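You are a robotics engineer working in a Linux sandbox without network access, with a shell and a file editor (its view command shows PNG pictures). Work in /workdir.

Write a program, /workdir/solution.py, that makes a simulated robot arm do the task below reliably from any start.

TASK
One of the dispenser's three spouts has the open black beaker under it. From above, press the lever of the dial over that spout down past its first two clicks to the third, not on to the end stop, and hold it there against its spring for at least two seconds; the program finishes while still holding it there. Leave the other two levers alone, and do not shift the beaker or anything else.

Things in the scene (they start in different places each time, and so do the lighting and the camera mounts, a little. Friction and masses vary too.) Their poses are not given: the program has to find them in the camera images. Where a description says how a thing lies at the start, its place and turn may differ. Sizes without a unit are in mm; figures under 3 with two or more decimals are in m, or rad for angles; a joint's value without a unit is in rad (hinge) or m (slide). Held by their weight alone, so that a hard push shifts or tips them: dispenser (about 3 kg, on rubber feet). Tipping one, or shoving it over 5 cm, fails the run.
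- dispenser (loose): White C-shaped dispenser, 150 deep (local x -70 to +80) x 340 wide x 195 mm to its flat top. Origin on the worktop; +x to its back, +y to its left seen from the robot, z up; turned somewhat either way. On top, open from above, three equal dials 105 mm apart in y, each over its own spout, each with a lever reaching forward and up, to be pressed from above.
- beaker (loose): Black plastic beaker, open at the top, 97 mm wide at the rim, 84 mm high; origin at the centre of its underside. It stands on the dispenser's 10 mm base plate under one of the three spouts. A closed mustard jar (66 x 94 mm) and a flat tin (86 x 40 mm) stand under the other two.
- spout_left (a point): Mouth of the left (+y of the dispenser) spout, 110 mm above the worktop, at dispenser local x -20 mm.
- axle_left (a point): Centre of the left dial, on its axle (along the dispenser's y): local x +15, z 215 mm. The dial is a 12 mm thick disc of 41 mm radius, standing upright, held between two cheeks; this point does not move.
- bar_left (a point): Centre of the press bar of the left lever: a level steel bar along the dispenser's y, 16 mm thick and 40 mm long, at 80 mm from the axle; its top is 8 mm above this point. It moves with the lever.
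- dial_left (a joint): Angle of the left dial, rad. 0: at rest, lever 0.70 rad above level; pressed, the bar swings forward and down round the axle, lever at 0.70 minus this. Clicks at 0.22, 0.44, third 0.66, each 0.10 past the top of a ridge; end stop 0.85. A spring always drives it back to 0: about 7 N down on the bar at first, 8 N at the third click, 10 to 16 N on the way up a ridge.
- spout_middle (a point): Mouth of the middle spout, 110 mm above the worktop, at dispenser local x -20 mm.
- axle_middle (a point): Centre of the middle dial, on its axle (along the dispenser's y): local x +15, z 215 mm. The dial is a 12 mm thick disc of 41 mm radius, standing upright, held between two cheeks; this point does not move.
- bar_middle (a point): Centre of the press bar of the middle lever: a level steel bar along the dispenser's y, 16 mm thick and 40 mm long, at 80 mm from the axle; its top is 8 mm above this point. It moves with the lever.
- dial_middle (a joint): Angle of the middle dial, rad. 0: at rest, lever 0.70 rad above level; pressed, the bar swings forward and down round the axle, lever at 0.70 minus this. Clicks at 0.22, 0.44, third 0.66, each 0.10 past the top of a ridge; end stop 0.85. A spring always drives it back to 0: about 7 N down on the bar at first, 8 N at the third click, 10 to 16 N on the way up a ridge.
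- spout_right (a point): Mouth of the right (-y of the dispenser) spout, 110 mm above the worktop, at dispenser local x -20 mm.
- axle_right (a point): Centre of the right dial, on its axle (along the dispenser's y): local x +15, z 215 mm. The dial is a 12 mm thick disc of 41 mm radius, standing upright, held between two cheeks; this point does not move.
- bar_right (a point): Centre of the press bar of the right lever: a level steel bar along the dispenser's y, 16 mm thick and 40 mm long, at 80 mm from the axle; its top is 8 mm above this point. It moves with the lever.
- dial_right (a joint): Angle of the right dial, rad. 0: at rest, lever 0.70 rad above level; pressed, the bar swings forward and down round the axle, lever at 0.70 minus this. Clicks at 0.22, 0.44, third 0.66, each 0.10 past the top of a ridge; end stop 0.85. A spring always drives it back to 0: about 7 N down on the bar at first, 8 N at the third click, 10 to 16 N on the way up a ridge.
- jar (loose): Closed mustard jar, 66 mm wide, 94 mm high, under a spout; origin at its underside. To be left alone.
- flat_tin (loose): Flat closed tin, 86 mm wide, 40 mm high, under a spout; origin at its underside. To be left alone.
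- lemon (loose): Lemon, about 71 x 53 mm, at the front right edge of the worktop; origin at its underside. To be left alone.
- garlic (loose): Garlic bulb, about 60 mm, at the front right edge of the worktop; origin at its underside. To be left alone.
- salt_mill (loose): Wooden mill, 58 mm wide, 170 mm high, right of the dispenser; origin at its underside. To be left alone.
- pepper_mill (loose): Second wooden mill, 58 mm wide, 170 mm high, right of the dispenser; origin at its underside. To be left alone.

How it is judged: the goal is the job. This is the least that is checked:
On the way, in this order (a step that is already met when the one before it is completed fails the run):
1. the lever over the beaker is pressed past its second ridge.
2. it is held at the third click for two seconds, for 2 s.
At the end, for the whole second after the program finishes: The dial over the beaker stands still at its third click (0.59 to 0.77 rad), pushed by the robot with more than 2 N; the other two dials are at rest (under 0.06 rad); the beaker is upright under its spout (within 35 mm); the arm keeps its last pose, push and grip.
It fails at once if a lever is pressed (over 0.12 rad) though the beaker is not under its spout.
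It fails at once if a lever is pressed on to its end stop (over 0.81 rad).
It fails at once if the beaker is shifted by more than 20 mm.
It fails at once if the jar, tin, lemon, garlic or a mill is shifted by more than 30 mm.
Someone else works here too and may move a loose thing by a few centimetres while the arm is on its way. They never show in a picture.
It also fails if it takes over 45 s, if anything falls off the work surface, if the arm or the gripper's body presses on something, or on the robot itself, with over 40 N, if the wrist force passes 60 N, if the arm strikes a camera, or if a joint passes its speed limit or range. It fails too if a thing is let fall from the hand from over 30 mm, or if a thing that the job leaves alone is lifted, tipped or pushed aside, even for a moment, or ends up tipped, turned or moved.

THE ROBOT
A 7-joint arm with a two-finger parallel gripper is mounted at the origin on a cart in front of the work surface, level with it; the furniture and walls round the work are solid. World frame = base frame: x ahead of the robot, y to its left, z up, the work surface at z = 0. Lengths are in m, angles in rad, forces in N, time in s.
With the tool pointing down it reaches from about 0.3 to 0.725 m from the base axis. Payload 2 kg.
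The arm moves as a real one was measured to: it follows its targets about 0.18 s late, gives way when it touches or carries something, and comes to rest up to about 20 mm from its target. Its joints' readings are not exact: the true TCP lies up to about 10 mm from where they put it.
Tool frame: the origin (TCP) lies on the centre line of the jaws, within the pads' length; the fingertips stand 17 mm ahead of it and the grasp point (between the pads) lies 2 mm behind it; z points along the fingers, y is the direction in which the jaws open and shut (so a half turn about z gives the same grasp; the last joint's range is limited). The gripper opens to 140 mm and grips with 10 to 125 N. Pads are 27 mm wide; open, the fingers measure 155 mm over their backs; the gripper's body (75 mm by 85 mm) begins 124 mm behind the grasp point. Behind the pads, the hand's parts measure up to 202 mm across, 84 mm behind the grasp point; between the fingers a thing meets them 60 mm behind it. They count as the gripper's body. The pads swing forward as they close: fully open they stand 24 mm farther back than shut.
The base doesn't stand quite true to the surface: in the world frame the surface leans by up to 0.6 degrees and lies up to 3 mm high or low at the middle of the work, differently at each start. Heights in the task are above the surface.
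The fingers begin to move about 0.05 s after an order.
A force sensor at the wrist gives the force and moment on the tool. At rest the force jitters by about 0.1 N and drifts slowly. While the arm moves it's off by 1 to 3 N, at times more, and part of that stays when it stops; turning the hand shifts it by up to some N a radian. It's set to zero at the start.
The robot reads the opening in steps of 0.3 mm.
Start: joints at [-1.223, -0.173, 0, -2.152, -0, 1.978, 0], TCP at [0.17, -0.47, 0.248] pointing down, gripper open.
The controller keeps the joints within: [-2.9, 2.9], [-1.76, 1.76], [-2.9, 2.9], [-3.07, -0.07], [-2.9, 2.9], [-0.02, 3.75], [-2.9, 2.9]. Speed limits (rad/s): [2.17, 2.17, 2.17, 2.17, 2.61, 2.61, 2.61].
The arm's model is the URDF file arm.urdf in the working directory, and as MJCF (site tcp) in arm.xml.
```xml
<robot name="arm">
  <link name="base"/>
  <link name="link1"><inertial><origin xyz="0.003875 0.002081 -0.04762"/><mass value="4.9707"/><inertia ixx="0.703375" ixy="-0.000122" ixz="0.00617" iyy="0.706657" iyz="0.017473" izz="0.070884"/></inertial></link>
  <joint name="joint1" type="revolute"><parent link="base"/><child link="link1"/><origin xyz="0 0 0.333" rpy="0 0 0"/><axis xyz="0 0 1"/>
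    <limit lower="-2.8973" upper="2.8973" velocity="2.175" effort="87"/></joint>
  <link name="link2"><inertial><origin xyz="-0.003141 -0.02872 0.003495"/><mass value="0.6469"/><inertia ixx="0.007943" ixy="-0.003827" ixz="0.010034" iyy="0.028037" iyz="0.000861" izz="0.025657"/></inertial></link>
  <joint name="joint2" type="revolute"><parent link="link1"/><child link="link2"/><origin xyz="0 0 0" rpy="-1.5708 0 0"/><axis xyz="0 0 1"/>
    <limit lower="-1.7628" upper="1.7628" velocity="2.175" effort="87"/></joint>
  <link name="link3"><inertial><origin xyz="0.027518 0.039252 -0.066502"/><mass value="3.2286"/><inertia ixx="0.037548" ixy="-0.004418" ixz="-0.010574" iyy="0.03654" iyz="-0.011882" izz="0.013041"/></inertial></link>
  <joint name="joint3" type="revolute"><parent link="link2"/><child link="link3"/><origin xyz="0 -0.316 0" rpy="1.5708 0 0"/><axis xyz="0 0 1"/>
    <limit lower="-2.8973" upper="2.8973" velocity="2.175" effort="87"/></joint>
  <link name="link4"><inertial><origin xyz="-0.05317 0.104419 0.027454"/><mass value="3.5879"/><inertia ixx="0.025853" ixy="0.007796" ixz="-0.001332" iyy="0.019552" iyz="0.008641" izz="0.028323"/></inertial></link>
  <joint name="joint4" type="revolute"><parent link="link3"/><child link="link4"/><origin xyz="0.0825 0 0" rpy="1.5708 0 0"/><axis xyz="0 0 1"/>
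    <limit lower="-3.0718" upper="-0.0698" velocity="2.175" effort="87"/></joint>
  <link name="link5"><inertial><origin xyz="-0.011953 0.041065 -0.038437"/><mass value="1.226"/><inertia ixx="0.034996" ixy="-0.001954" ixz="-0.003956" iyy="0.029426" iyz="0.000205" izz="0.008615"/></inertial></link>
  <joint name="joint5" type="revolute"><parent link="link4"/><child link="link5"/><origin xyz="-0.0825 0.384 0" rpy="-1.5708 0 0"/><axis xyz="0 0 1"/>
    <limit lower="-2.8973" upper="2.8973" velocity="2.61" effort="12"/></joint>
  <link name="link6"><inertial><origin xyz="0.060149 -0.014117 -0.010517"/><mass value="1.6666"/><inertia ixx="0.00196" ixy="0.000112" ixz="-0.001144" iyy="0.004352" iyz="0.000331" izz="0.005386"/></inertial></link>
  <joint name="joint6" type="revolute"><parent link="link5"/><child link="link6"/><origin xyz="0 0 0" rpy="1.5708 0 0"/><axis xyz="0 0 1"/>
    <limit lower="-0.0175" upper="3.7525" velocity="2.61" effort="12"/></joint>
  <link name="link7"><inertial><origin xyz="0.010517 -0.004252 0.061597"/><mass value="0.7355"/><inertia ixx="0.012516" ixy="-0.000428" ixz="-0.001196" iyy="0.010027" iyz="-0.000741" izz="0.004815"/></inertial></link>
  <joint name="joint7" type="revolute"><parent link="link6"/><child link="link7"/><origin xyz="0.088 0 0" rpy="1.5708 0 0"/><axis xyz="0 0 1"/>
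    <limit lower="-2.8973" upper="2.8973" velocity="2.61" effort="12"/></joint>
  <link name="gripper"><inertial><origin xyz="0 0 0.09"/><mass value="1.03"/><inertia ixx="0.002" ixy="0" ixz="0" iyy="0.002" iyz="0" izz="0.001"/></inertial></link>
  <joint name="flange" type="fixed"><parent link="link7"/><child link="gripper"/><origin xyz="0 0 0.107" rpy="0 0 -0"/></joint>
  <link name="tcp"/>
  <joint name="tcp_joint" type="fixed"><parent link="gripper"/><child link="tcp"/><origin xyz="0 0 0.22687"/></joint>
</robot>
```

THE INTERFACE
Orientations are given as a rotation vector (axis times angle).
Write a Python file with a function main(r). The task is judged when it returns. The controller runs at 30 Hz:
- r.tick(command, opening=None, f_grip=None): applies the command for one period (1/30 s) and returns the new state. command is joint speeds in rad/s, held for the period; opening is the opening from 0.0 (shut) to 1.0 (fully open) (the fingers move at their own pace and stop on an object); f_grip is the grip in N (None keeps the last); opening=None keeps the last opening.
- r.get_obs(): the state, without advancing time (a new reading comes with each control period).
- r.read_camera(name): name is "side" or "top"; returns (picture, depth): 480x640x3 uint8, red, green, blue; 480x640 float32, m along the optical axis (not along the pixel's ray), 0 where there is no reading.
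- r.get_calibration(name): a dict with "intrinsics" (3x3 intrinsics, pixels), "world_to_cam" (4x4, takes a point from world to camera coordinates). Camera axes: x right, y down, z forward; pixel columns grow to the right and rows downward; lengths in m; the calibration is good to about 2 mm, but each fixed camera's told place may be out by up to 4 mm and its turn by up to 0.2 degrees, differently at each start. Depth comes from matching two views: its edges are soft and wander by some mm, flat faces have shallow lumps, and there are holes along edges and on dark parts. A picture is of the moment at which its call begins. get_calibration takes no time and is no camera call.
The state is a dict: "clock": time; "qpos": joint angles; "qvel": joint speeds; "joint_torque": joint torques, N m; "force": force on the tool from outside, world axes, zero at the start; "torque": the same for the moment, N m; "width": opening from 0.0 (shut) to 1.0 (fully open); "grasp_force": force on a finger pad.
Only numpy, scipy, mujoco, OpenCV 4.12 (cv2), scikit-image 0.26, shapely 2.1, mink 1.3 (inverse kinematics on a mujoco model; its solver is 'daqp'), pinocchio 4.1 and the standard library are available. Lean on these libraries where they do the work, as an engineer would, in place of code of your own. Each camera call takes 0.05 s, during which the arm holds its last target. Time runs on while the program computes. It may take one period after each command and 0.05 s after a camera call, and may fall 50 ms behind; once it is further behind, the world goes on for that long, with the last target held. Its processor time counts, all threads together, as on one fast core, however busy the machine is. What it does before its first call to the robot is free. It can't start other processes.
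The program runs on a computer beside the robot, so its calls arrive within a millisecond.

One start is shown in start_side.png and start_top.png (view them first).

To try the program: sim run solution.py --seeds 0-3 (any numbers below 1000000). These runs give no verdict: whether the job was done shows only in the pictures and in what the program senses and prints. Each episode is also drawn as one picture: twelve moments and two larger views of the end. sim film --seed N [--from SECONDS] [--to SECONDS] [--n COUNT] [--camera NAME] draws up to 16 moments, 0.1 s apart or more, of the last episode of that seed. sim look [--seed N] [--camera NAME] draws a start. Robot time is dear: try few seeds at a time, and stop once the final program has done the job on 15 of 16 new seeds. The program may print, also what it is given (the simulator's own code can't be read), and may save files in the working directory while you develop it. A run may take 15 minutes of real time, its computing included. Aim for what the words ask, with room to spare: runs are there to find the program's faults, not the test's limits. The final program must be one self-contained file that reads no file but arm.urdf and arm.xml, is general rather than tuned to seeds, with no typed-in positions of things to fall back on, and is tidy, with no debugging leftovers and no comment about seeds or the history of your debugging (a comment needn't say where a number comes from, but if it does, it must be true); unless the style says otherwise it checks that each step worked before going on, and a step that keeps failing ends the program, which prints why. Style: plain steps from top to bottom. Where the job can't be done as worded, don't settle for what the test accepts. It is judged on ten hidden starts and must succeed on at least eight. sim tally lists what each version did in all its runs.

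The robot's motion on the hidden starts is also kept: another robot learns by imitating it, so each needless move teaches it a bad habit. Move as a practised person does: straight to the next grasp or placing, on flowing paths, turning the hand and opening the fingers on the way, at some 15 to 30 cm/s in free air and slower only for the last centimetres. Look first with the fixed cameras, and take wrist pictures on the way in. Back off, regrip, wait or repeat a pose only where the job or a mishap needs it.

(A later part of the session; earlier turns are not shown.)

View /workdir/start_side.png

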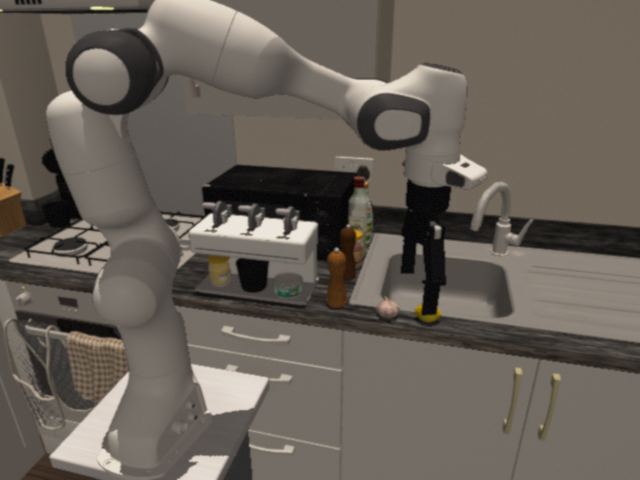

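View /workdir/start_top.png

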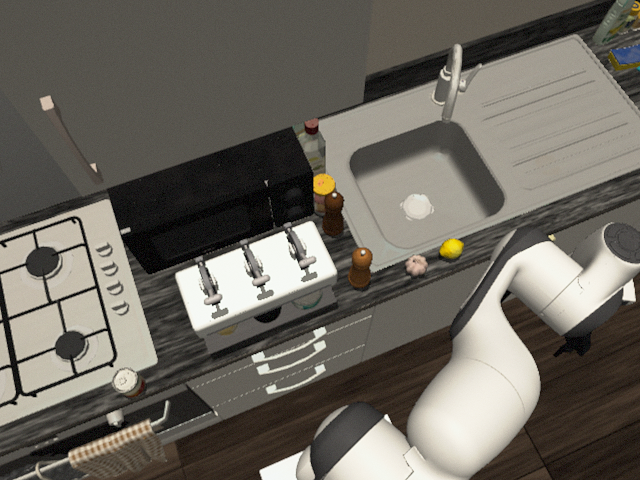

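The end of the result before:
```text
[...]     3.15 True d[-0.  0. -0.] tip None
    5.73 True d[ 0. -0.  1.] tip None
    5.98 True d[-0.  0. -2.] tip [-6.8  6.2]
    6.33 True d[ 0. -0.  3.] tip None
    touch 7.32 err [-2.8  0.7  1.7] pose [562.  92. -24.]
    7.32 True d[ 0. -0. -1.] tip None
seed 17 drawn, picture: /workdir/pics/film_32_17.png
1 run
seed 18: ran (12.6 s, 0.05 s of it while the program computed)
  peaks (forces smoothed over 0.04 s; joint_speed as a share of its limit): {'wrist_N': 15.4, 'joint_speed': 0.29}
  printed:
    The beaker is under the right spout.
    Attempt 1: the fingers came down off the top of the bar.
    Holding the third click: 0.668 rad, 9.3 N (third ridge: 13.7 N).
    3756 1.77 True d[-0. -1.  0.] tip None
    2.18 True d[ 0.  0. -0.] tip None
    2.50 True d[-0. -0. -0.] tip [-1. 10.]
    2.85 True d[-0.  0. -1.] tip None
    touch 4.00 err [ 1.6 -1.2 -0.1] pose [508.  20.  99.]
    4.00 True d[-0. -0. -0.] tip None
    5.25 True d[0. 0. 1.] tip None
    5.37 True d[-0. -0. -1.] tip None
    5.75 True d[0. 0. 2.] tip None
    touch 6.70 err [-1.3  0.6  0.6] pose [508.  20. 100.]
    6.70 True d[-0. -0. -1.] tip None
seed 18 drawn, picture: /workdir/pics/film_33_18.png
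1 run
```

```bash
cd /workdir; sed -n 1,45p solution.py; sed -n '/^class Aim/,$p' solution.py; sim run solution.py --seeds 100-107
```

```text
"""Press the dispenser lever over the black beaker to its third click and hold it there.

The shut fingertips press on the lever's bar. The top camera follows both the dispenser and
the fingertips on the way in; the dial angle is measured from the height of the first touch.
"""
import cv2
import mink
import mujoco
import numpy as np
from scipy.optimize import least_squares
from scipy.spatial.transform import Rotation, Slerp

DT = 1 / 30
UP = np.array([0.0, 0.0, 1.0])

# The dispenser in its own frame. Its pose in the world is (x, y, yaw).
FRONT, BACK, HALF_WIDTH, TOP = -0.070, 0.080, 0.170, 0.195
EDGE_ROUNDING = 0.0015
SPOUT_X = -0.020
LEVER_Y = {"left": 0.105, "middle": 0.0, "right": -0.105}
AXLE_X, AXLE_Z = 0.015, 0.215
LEVER_LENGTH, BAR_RADIUS, REST_SLOPE = 0.080, 0.008, 0.70
THIRD_RIDGE, HOLD_ANGLE, HOLD_TOLERANCE = 0.56, 0.67, 0.05

# The shut fingers and the arm.
TIP_AHEAD = 0.022                        # nominally 17 mm; the tips touch about 5 mm sooner
TIP_HALF_WIDTH, TIP_HALF_THICKNESS = 0.0135, 0.006
ARM_LAG, ARM_STIFFNESS = 0.18, 750.0
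FREE_GAIN, INTEGRAL_GAIN = 0.3, 2.5
PRESS_GAIN = np.array([0.3, 1.0, 0.3, 1.0, 0.3, 1.0, 0.3])
GRIP = 60.0

CRUISE_SPEED, TOUCH_SPEED, ACCELERATION = 0.28, 0.03, 0.5
CLEARANCE = 0.018                        # slow descent begins this far above the bar
LOOK_AT = (0.15, 0.07, 0.03, 0.005)      # path left before the slow descent, at each picture
TOUCH_TOLERANCE = (0.010, 0.014, 0.011)  # across the bar, along it, and in height
PRESS_RATE = 0.40                        # rad/s of the dial
TOUCH_FORCE, HOLD_FORCE, LOST_FORCE, MAX_FORCE = 4.5, 8.0, 2.5, 32.0
ATTEMPTS = 3


class StepFailed(Exception):
    """A step did not have the result it should have."""


class Aim:
    """Where the joint readings should put the TCP for the real fingertips to meet the bar."""

    def __init__(self, top, pose, lever):
        self.top, self.pose, self.lever = top, pose, lever
        self.tip_offsets = []
        self.point = touch_point(pose, lever)

    def look(self, arm):
        """Update from a new picture, keeping the last sighting of whatever it does not show."""
        self.top.shoot()
        pose = track_dispenser(self.top, self.pose)
        if pose is not None:
            self.pose = pose
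        offset = see_fingertips(self.top, arm.tcp, arm.rotation)
        # Right over the bar the tips can merge with the lever's dark slot.
        over_slot = np.linalg.norm((arm.tcp - self.point)[:2]) < 0.02
        if offset is not None and not over_slot:
            self.tip_offsets.append(offset)
        self.point = touch_point(self.pose, self.lever)
        if self.tip_offsets:
            self.point -= np.median(self.tip_offsets, axis=0)


def reach_bar(arm, aim):
    """Swing over and come down until the tips touch the bar; returns the force in free air."""
    planned, planned_yaw = aim.point, aim.pose[2]
    points, distances = approach_path(arm.aim, planned)
    length = distances[-1]
    turning = Slerp([0, 1], Rotation.concatenate([arm.aim_rotation, pointing_down(planned_yaw)]))
    looks = [left for left in LOOK_AT if left < length]
    shift, shift_rate = np.zeros(4), np.zeros(4)     # x, y, z and yaw away from the planned path
    gone, speed = 0.0, 0.0
    free_forces, touching = [arm.force], 0
    deadline = arm.clock + length / CRUISE_SPEED + 5.0

    while touching < 2:
        left = length - gone
        if looks and left < looks[0]:
            looks.pop(0)
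            aim.look(arm)

        # Bend the path smoothly towards the latest sighting.
        to_shift = np.r_[aim.point - planned, aim.pose[2] - planned_yaw] - shift
        shift_rate += (49 * to_shift - 13 * shift_rate) * DT
        shift += shift_rate * DT

        # Slow down for the bar, and come no lower while the tips are still off to its side.
        allowed = min(CRUISE_SPEED, np.sqrt(TOUCH_SPEED ** 2 + 0.8 * ACCELERATION * max(left, 0)))
        aside = np.linalg.norm((arm.tcp - aim.point)[:2])
        above = arm.tcp[2] - aim.point[2]
        if left < 0.01 and above > 0.6 * CLEARANCE:
            funnel = 0.006 + max(above - CLEARANCE, 0)
            allowed *= np.clip((funnel - aside) / 0.003, 0, 1)
        speed += np.clip(allowed - speed, -ACCELERATION * DT, ACCELERATION * DT)
        gone += speed * DT

        position = np.array([np.interp(gone, distances, axis) for axis in points.T])
        position += shift[:3] - max(gone - length, 0) * UP
        share = np.sin(np.pi / 2 * min(gone / length, 1))
        arm.follow(position, Rotation.from_rotvec(shift[3] * UP) * turning(share))

        free_force = np.median(free_forces[-7:], axis=0)
        push = arm.force - free_force
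        touching = touching + 1 if left < 0 and push[2] > TOUCH_FORCE else 0
        if above > CLEARANCE:
            free_forces.append(arm.force)
        if np.linalg.norm(arm.force) > MAX_FORCE:
            raise StepFailed("the hand met something on the way to the lever")
        if left < 0 and above < -TOUCH_TOLERANCE[2]:
            raise StepFailed("the fingers did not meet the bar")
        if arm.clock > deadline:
            raise StepFailed("the hand did not arrive over the bar")
    return free_force


def check_touch(arm, aim):
    """The dial angle is counted from this touch, so it must be the shut tips on top of the bar."""
    aim.look(arm)
    if arm.opening > 0.05:
        raise StepFailed("the fingers did not shut")
    if (abs((arm.tcp - aim.point) @ turn(aim.pose[2])) > TOUCH_TOLERANCE).any():
        raise StepFailed("the fingers came down off the top of the bar")


def press(arm, yaw, touch, free_force):
    """Follow the bar round its axle, over the three ridges, into the third click."""
    start, rotation = arm.aim, arm.aim_rotation
    asked, angle, trim = 0.0, 0.0, 0.0
    ridge_force, light, arrived = 0.0, 0, 0
    for tick in range(round(5.0 / DT)):
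        asked += min(PRESS_RATE, 8 * (HOLD_ANGLE - asked)) * DT
        if angle > THIRD_RIDGE and asked > HOLD_ANGLE - 0.005:
            trim += 2.0 * LEVER_LENGTH * (HOLD_ANGLE - angle) * DT

        # Height follows the asked angle, less the arm's give; sideways the tips stay with the bar.
        loading = min(1.0, tick * DT / 0.5)
        position = start + turn(yaw) @ press_offset(min(asked, angle + PRESS_RATE * ARM_LAG))
        position[2] = (start[2] + loading * (touch[2] - start[2] - HOLD_FORCE / (2 * ARM_STIFFNESS))
                       + press_offset(asked)[2] - trim)
        arm.follow(position, rotation, free_air=False)

        angle = dial_angle(touch[2] - arm.tcp[2])
        push = arm.force - free_force
        if THIRD_RIDGE - 0.12 < angle < THIRD_RIDGE + 0.02:
            ridge_force = max(ridge_force, push[2])
        light = light + 1 if push[2] < LOST_FORCE else 0
        arrived = arrived + 1 if abs(angle - HOLD_ANGLE) < 0.02 else 0
        if light > 8:
            raise StepFailed("the fingers slipped off the bar")
        if np.linalg.norm(push) > MAX_FORCE:
            raise StepFailed(f"the lever jammed at {angle:.2f} rad")
        if arrived > 3:
            if ridge_force < push[2]:
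                raise StepFailed("the third ridge was not felt")
            return ridge_force
    raise StepFailed(f"the dial stopped at {angle:.2f} rad, not at the third click")


def hold(arm, touch, free_force, seconds):
    """Keep the arm's target, checking that the dial stays at the click and pushes back."""
    for _ in range(round(seconds / DT)):
        arm.keep_still()
        angle, push = dial_angle(touch[2] - arm.tcp[2]), arm.force[2] - free_force[2]
        if push < LOST_FORCE or abs(angle - HOLD_ANGLE) > HOLD_TOLERANCE:
            raise StepFailed(f"the hold was lost ({angle:.2f} rad, {push:.1f} N)")
    return angle, push


def back_off(arm, aim):
    """Rise clear of the levers."""
    start, rotation = arm.aim, arm.aim_rotation
    rise = max(aim.point[2] + 2.5 * CLEARANCE - start[2], 0.0)
    for s in np.linspace(0, np.pi, 36):
        arm.follow(start + rise * (1 - np.cos(s)) / 2 * UP, rotation, free_air=False)


# ---------------------------------------------------------------- the job

def do_job(r):
    arm = Arm(r)
    top, side = Camera(r, "top"), Camera(r, "side")

    pose = find_dispenser(top)
    lever = find_beaker(side, pose)
    print(f"The beaker is under the {lever} spout.")
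    aim = Aim(top, pose, lever)

    for attempt in range(1, ATTEMPTS + 1):
        try:
            free_force = reach_bar(arm, aim)
            check_touch(arm, aim)
            touch = arm.tcp
            ridge_force = press(arm, aim.pose[2], touch, free_force)
            angle, push = hold(arm, touch, free_force, seconds=2.4)
        except StepFailed as failure:
            print(f"Attempt {attempt}: {failure}.")
            back_off(arm, aim)
            aim.look(arm)
        else:
            print(f"Holding the third click: {angle:.3f} rad, {push:.1f} N (third ridge: {ridge_force:.1f} N).")
            return
    raise StepFailed(f"the lever was not held at its third click in {ATTEMPTS} attempts")


def main(r):
    cv2.setNumThreads(1)
    try:
        do_job(r)
    except StepFailed as failure:
        print(f"Giving up: {failure}.")
seed 100: ran (10.08 s)
  peaks (forces smoothed over 0.04 s; joint_speed as a share of its limit): {'wrist_N': 14.15, 'joint_speed': 0.32}
  printed:
    The beaker is under the middle spout.
    Holding the third click: 0.666 rad, 8.8 N (third ridge: 15.0 N).
seed 101: ran (10.15 s)
  peaks (forces smoothed over 0.04 s; joint_speed as a share of its limit): {'wrist_N': 14.88, 'joint_speed': 0.3}
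  printed:
    The beaker is under the right spout.
    Holding the third click: 0.662 rad, 8.8 N (third ridge: 14.8 N).
seed 102: ran (10.18 s)
  peaks (forces smoothed over 0.04 s; joint_speed as a share of its limit): {'wrist_N': 14.21, 'joint_speed': 0.33}
  printed:
    The beaker is under the middle spout.
    Holding the third click: 0.661 rad, 8.7 N (third ridge: 14.1 N).
seed 103: ran (10.65 s)
  peaks (forces smoothed over 0.04 s; joint_speed as a share of its limit): {'wrist_N': 13.16, 'joint_speed': 0.35}
  printed:
    The beaker is under the left spout.
    Holding the third click: 0.666 rad, 8.5 N (third ridge: 13.3 N).
seed 104: ran (10.12 s)
  peaks (forces smoothed over 0.04 s; joint_speed as a share of its limit): {'wrist_N': 13.9, 'joint_speed': 0.32}
  printed:
    The beaker is under the middle spout.
    Holding the third click: 0.663 rad, 9.0 N (third ridge: 14.7 N).
seed 105: ran (9.58 s)
  peaks (forces smoothed over 0.04 s; joint_speed as a share of its limit): {'wrist_N': 12.64, 'joint_speed': 0.29}
  printed:
    The beaker is under the right spout.
    Holding the third click: 0.664 rad, 9.1 N (third ridge: 12.9 N).
seed 106: ran (9.85 s)
  peaks (forces smoothed over 0.04 s; joint_speed as a share of its limit): {'wrist_N': 14.38, 'joint_speed': 0.32}
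  printed:
    The beaker is under the middle spout.
    Holding the third click: 0.673 rad, 9.0 N (third ridge: 15.7 N).
seed 107: ran (10.52 s)
  peaks (forces smoothed over 0.04 s; joint_speed as a share of its limit): {'wrist_N': 13.52, 'joint_speed': 0.36}
  printed:
    The beaker is under the left spout.
    Holding the third click: 0.669 rad, 8.3 N (third ridge: 13.5 N).
seed 100 drawn, picture: /workdir/pics/film_41_100.png
seed 101 drawn, picture: /workdir/pics/film_41_101.png
seed 102 drawn, picture: /workdir/pics/film_41_102.png
seed 103 drawn, picture: /workdir/pics/film_41_103.png
seed 104 drawn, picture: /workdir/pics/film_41_104.png
seed 105 drawn, picture: /workdir/pics/film_41_105.png
seed 106 drawn, picture: /workdir/pics/film_41_106.png
seed 107 drawn, picture: /workdir/pics/film_41_107.png
8 run
```

```bash
cd /workdir; sim run solution.py --seeds 108-115 | grep -v drawn; sim tally; python - <<'E'
import cv2,glob,numpy as np
T=[]
for s in range(100,116):
    im=cv2.imread(glob.glob(f"pics/film_*_{s}.png")[-1])
    x=cv2.resize(im[800:970,730:960],None,fx=2.1,fy=2.1,interpolation=cv2.INTER_CUBIC);x=(255*(x/255)**.7).astype(np.uint8)
    x[-105:,-150:]=cv2.resize(im[88:144,76:156],(150,105),interpolation=cv2.INTER_CUBIC)
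    cv2.putText(x,str(s),(5,25),0,.8,(0,255,255),2);T.append(x)
cv2.imwrite("a.png",np.vstack([np.hstack(T[i:i+4]) for i in range(0,16,4)]))
E
cp pics/film_*_107.png b.png
```

View /workdir/a.png

View /workdir/b.png

```text
seed 108: ran (10.12 s)
  peaks (forces smoothed over 0.04 s; joint_speed as a share of its limit): {'wrist_N': 13.34, 'joint_speed': 0.34}
  printed:
    The beaker is under the left spout.
    Holding the third click: 0.664 rad, 8.4 N (third ridge: 12.7 N).
seed 109: ran (10.52 s)
  peaks (forces smoothed over 0.04 s; joint_speed as a share of its limit): {'wrist_N': 12.64, 'joint_speed': 0.36}
  printed:
    The beaker is under the left spout.
    Holding the third click: 0.664 rad, 8.4 N (third ridge: 11.1 N).
seed 110: ran (10.32 s)
  peaks (forces smoothed over 0.04 s; joint_speed as a share of its limit): {'wrist_N': 13.13, 'joint_speed': 0.32}
  printed:
    The beaker is under the middle spout.
    Holding the third click: 0.665 rad, 8.5 N (third ridge: 13.8 N).
seed 111: ran (9.75 s)
  peaks (forces smoothed over 0.04 s; joint_speed as a share of its limit): {'wrist_N': 14.29, 'joint_speed': 0.29}
  printed:
    The beaker is under the right spout.
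    Holding the third click: 0.662 rad, 9.0 N (third ridge: 14.7 N).
seed 112: ran (10.28 s)
  peaks (forces smoothed over 0.04 s; joint_speed as a share of its limit): {'wrist_N': 14.12, 'joint_speed': 0.32}
  printed:
    The beaker is under the middle spout.
    Holding the third click: 0.664 rad, 8.6 N (third ridge: 15.0 N).
seed 113: ran (9.68 s)
  peaks (forces smoothed over 0.04 s; joint_speed as a share of its limit): {'wrist_N': 13.95, 'joint_speed': 0.3}
  printed:
    The beaker is under the right spout.
    Holding the third click: 0.664 rad, 8.3 N (third ridge: 13.8 N).
seed 114: ran (10.35 s)
  peaks (forces smoothed over 0.04 s; joint_speed as a share of its limit): {'wrist_N': 13.34, 'joint_speed': 0.33}
  printed:
    The beaker is under the middle spout.
    Holding the third click: 0.668 rad, 8.1 N (third ridge: 13.5 N).
seed 115: ran (9.75 s)
  peaks (forces smoothed over 0.04 s; joint_speed as a share of its limit): {'wrist_N': 13.26, 'joint_speed': 0.31}
  printed:
    The beaker is under the right spout.
    Holding the third click: 0.666 rad, 9.5 N (third ridge: 13.2 N).
8 run
version 1, cap.py: 8 runs, on seeds 0-7; peak wrist force 0 N, highest fall 0 mm, largest shift of a thing to be left alone 1 mm
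version 2, exp.py: 3 runs, on seeds 0-2; peak wrist force 20 N, highest fall 0 mm, largest shift of a thing to be left alone 1 mm
version 3, dbg.py: 4 runs, on seeds 0-3; peak wrist force 15 N, highest fall 0 mm, largest shift of a thing to be left alone 1 mm
version 4, dbg.py: 5 runs, on seeds 0,4-7; peak wrist force 16 N, highest fall 0 mm, largest shift of a thing to be left alone 1 mm
version 5, dbg.py: 7 runs, on seeds 6,8-13; peak wrist force 14 N, highest fall 0 mm, largest shift of a thing to be left alone 1 mm
version 6, dbg.py: 1 runs, on seeds 14; peak wrist force 15 N, highest fall 0 mm, largest shift of a thing to be left alone 1 mm
version 7, dbg.py: 1 runs, on seeds 15; peak wrist force 15 N, highest fall 0 mm, largest shift of a thing to be left alone 1 mm
version 8, dbg.py: 1 runs, on seeds 16; peak wrist force 14 N, highest fall 0 mm, largest shift of a thing to be left alone 1 mm
version 9, dbg.py: 1 runs, on seeds 17; peak wrist force 32 N, highest fall 0 mm, largest shift of a thing to be left alone 1 mm
version 10, dbg.py: 1 runs, on seeds 17; peak wrist force 18 N, highest fall 0 mm, largest shift of a thing to be left alone 1 mm
version 11, dbg.py: 1 runs, on seeds 18; peak wrist force 15 N, highest fall 0 mm, largest shift of a thing to be left alone 1 mm
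version 12, solution.py as it stands: 16 runs, on seeds 100-115; peak wrist force 15 N, highest fall 0 mm, largest shift of a thing to be left alone 1 mm
```

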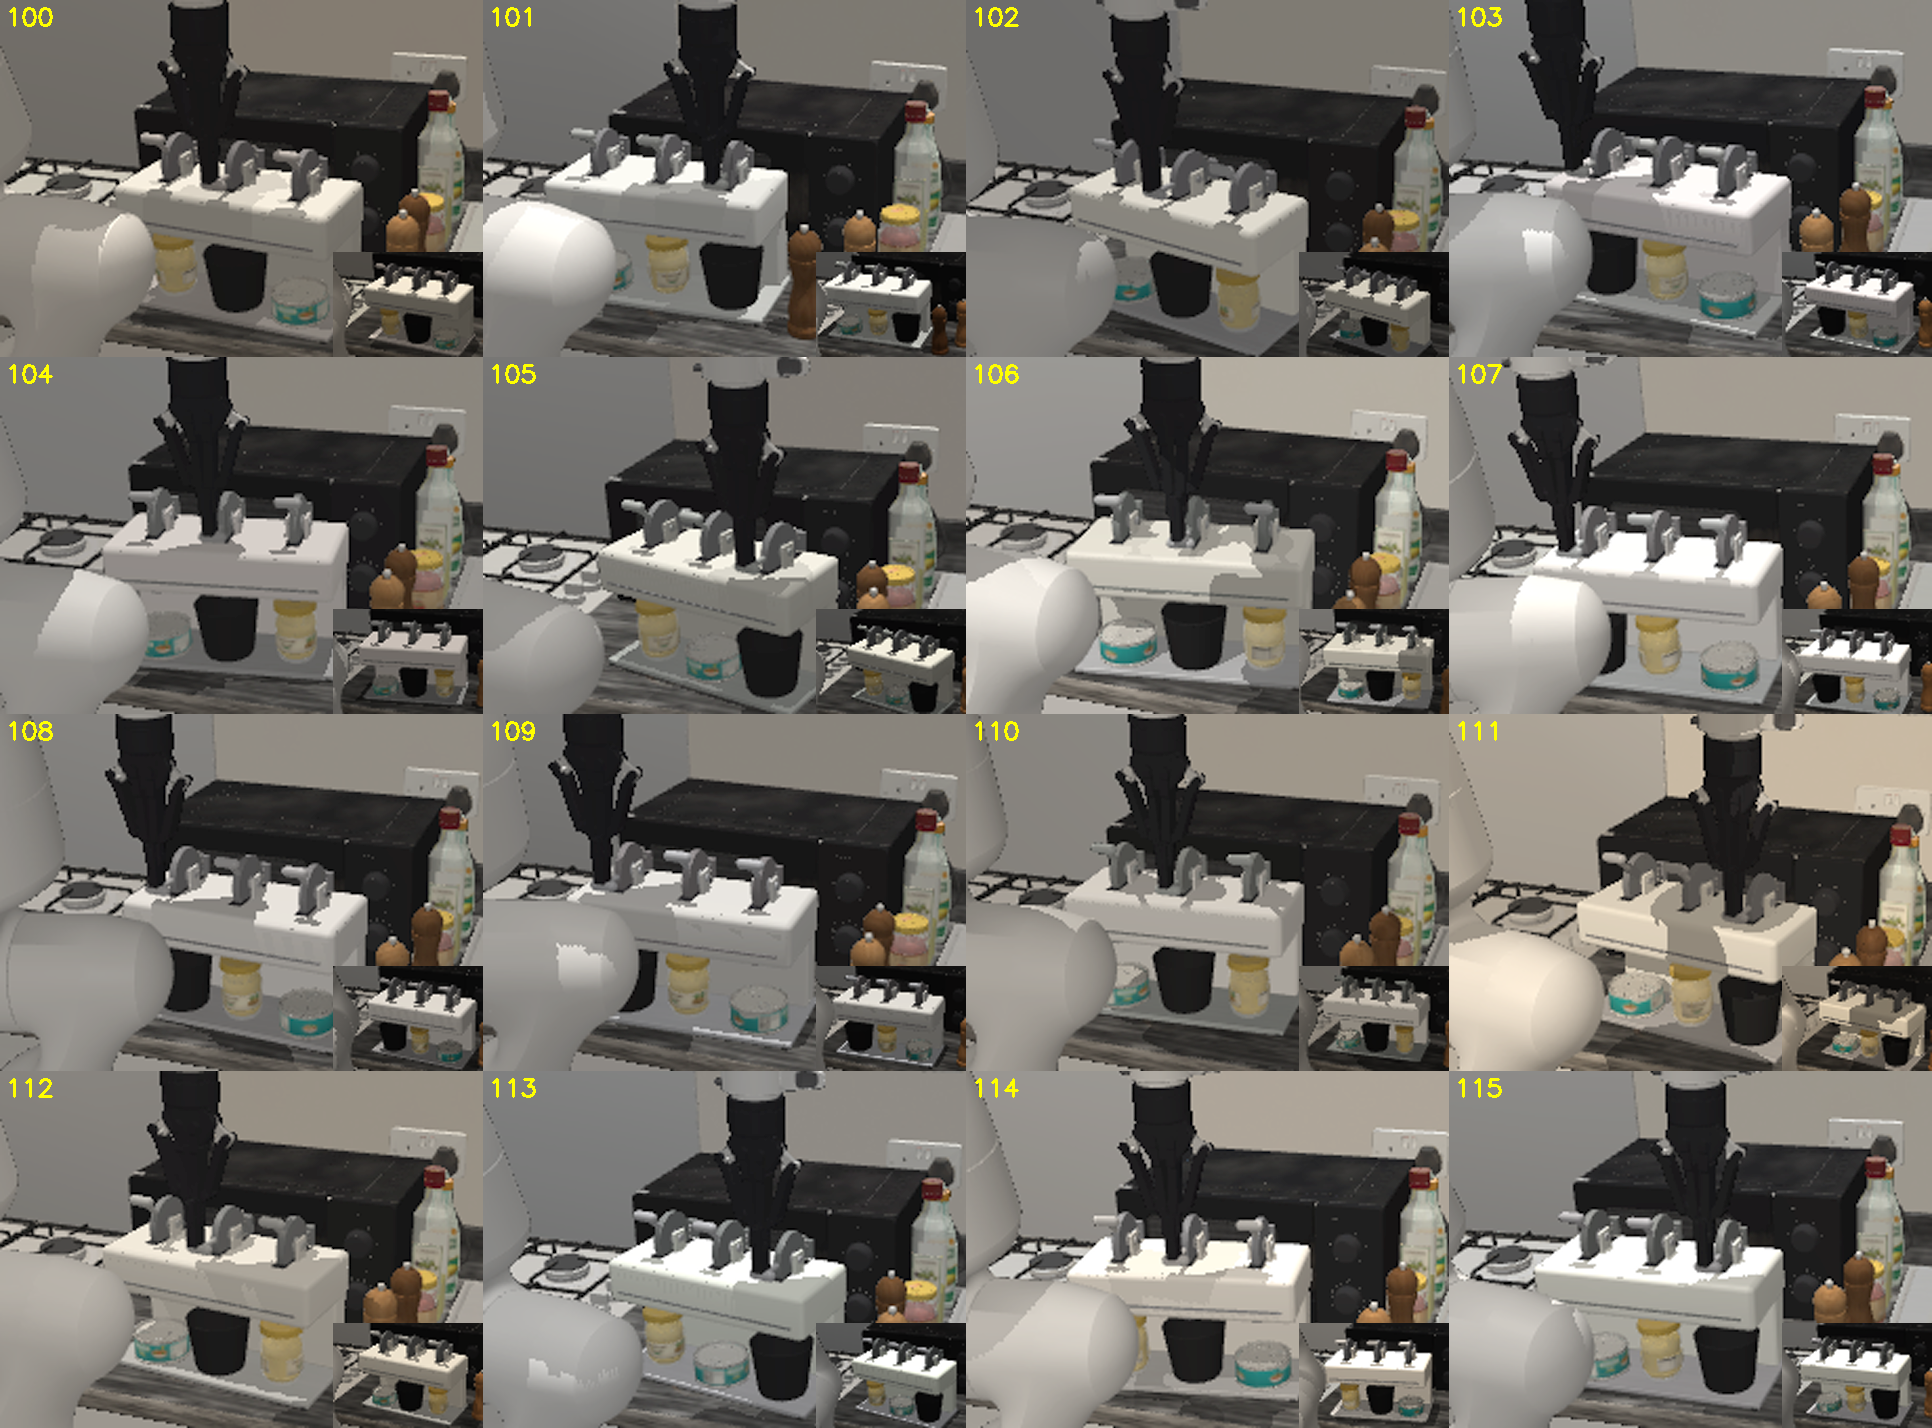

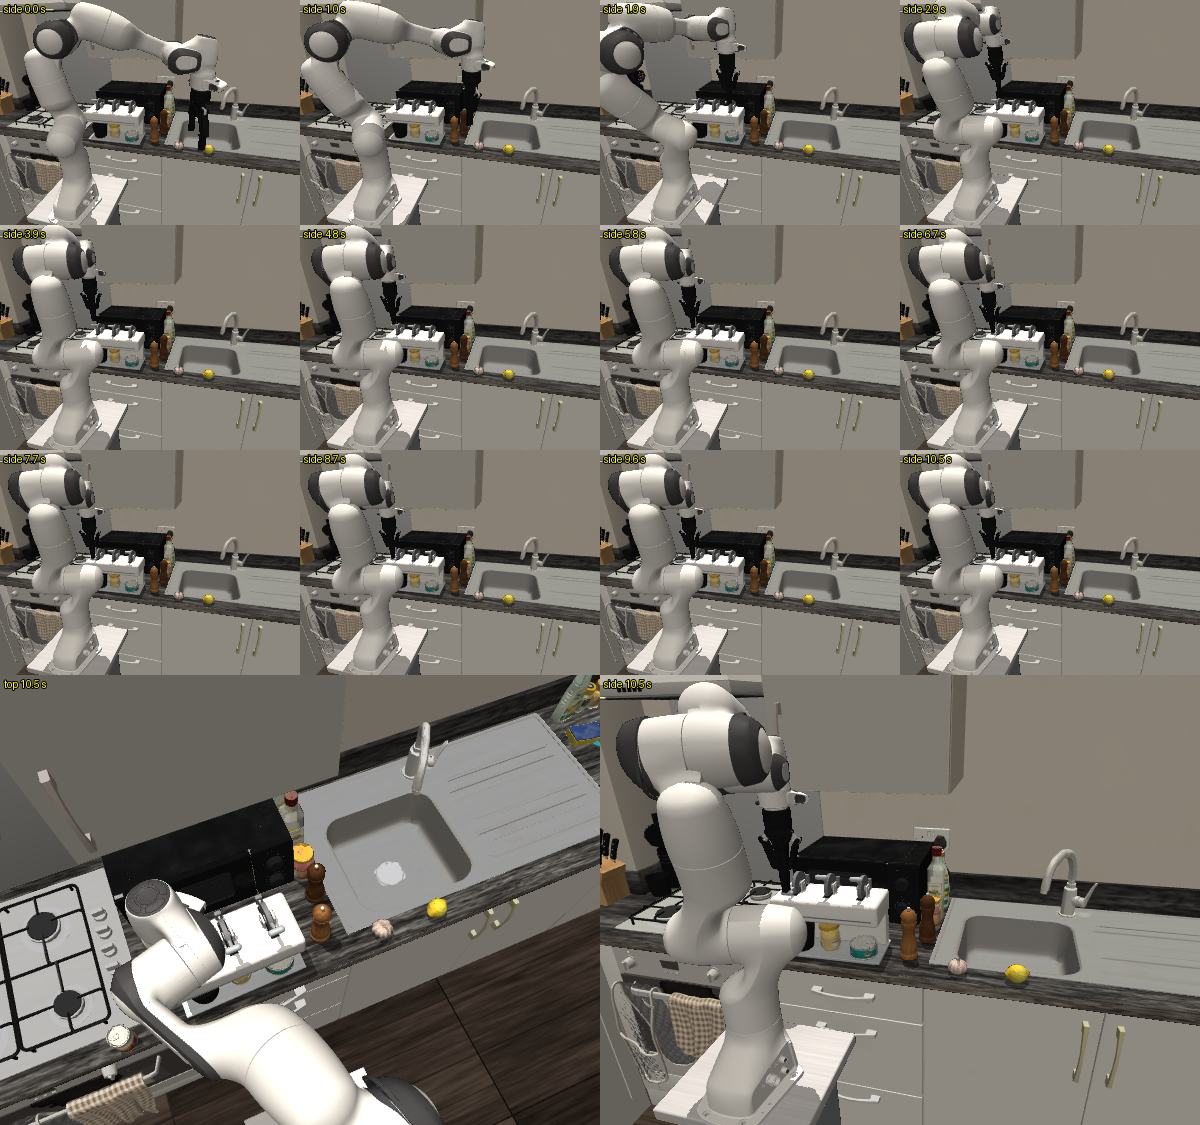

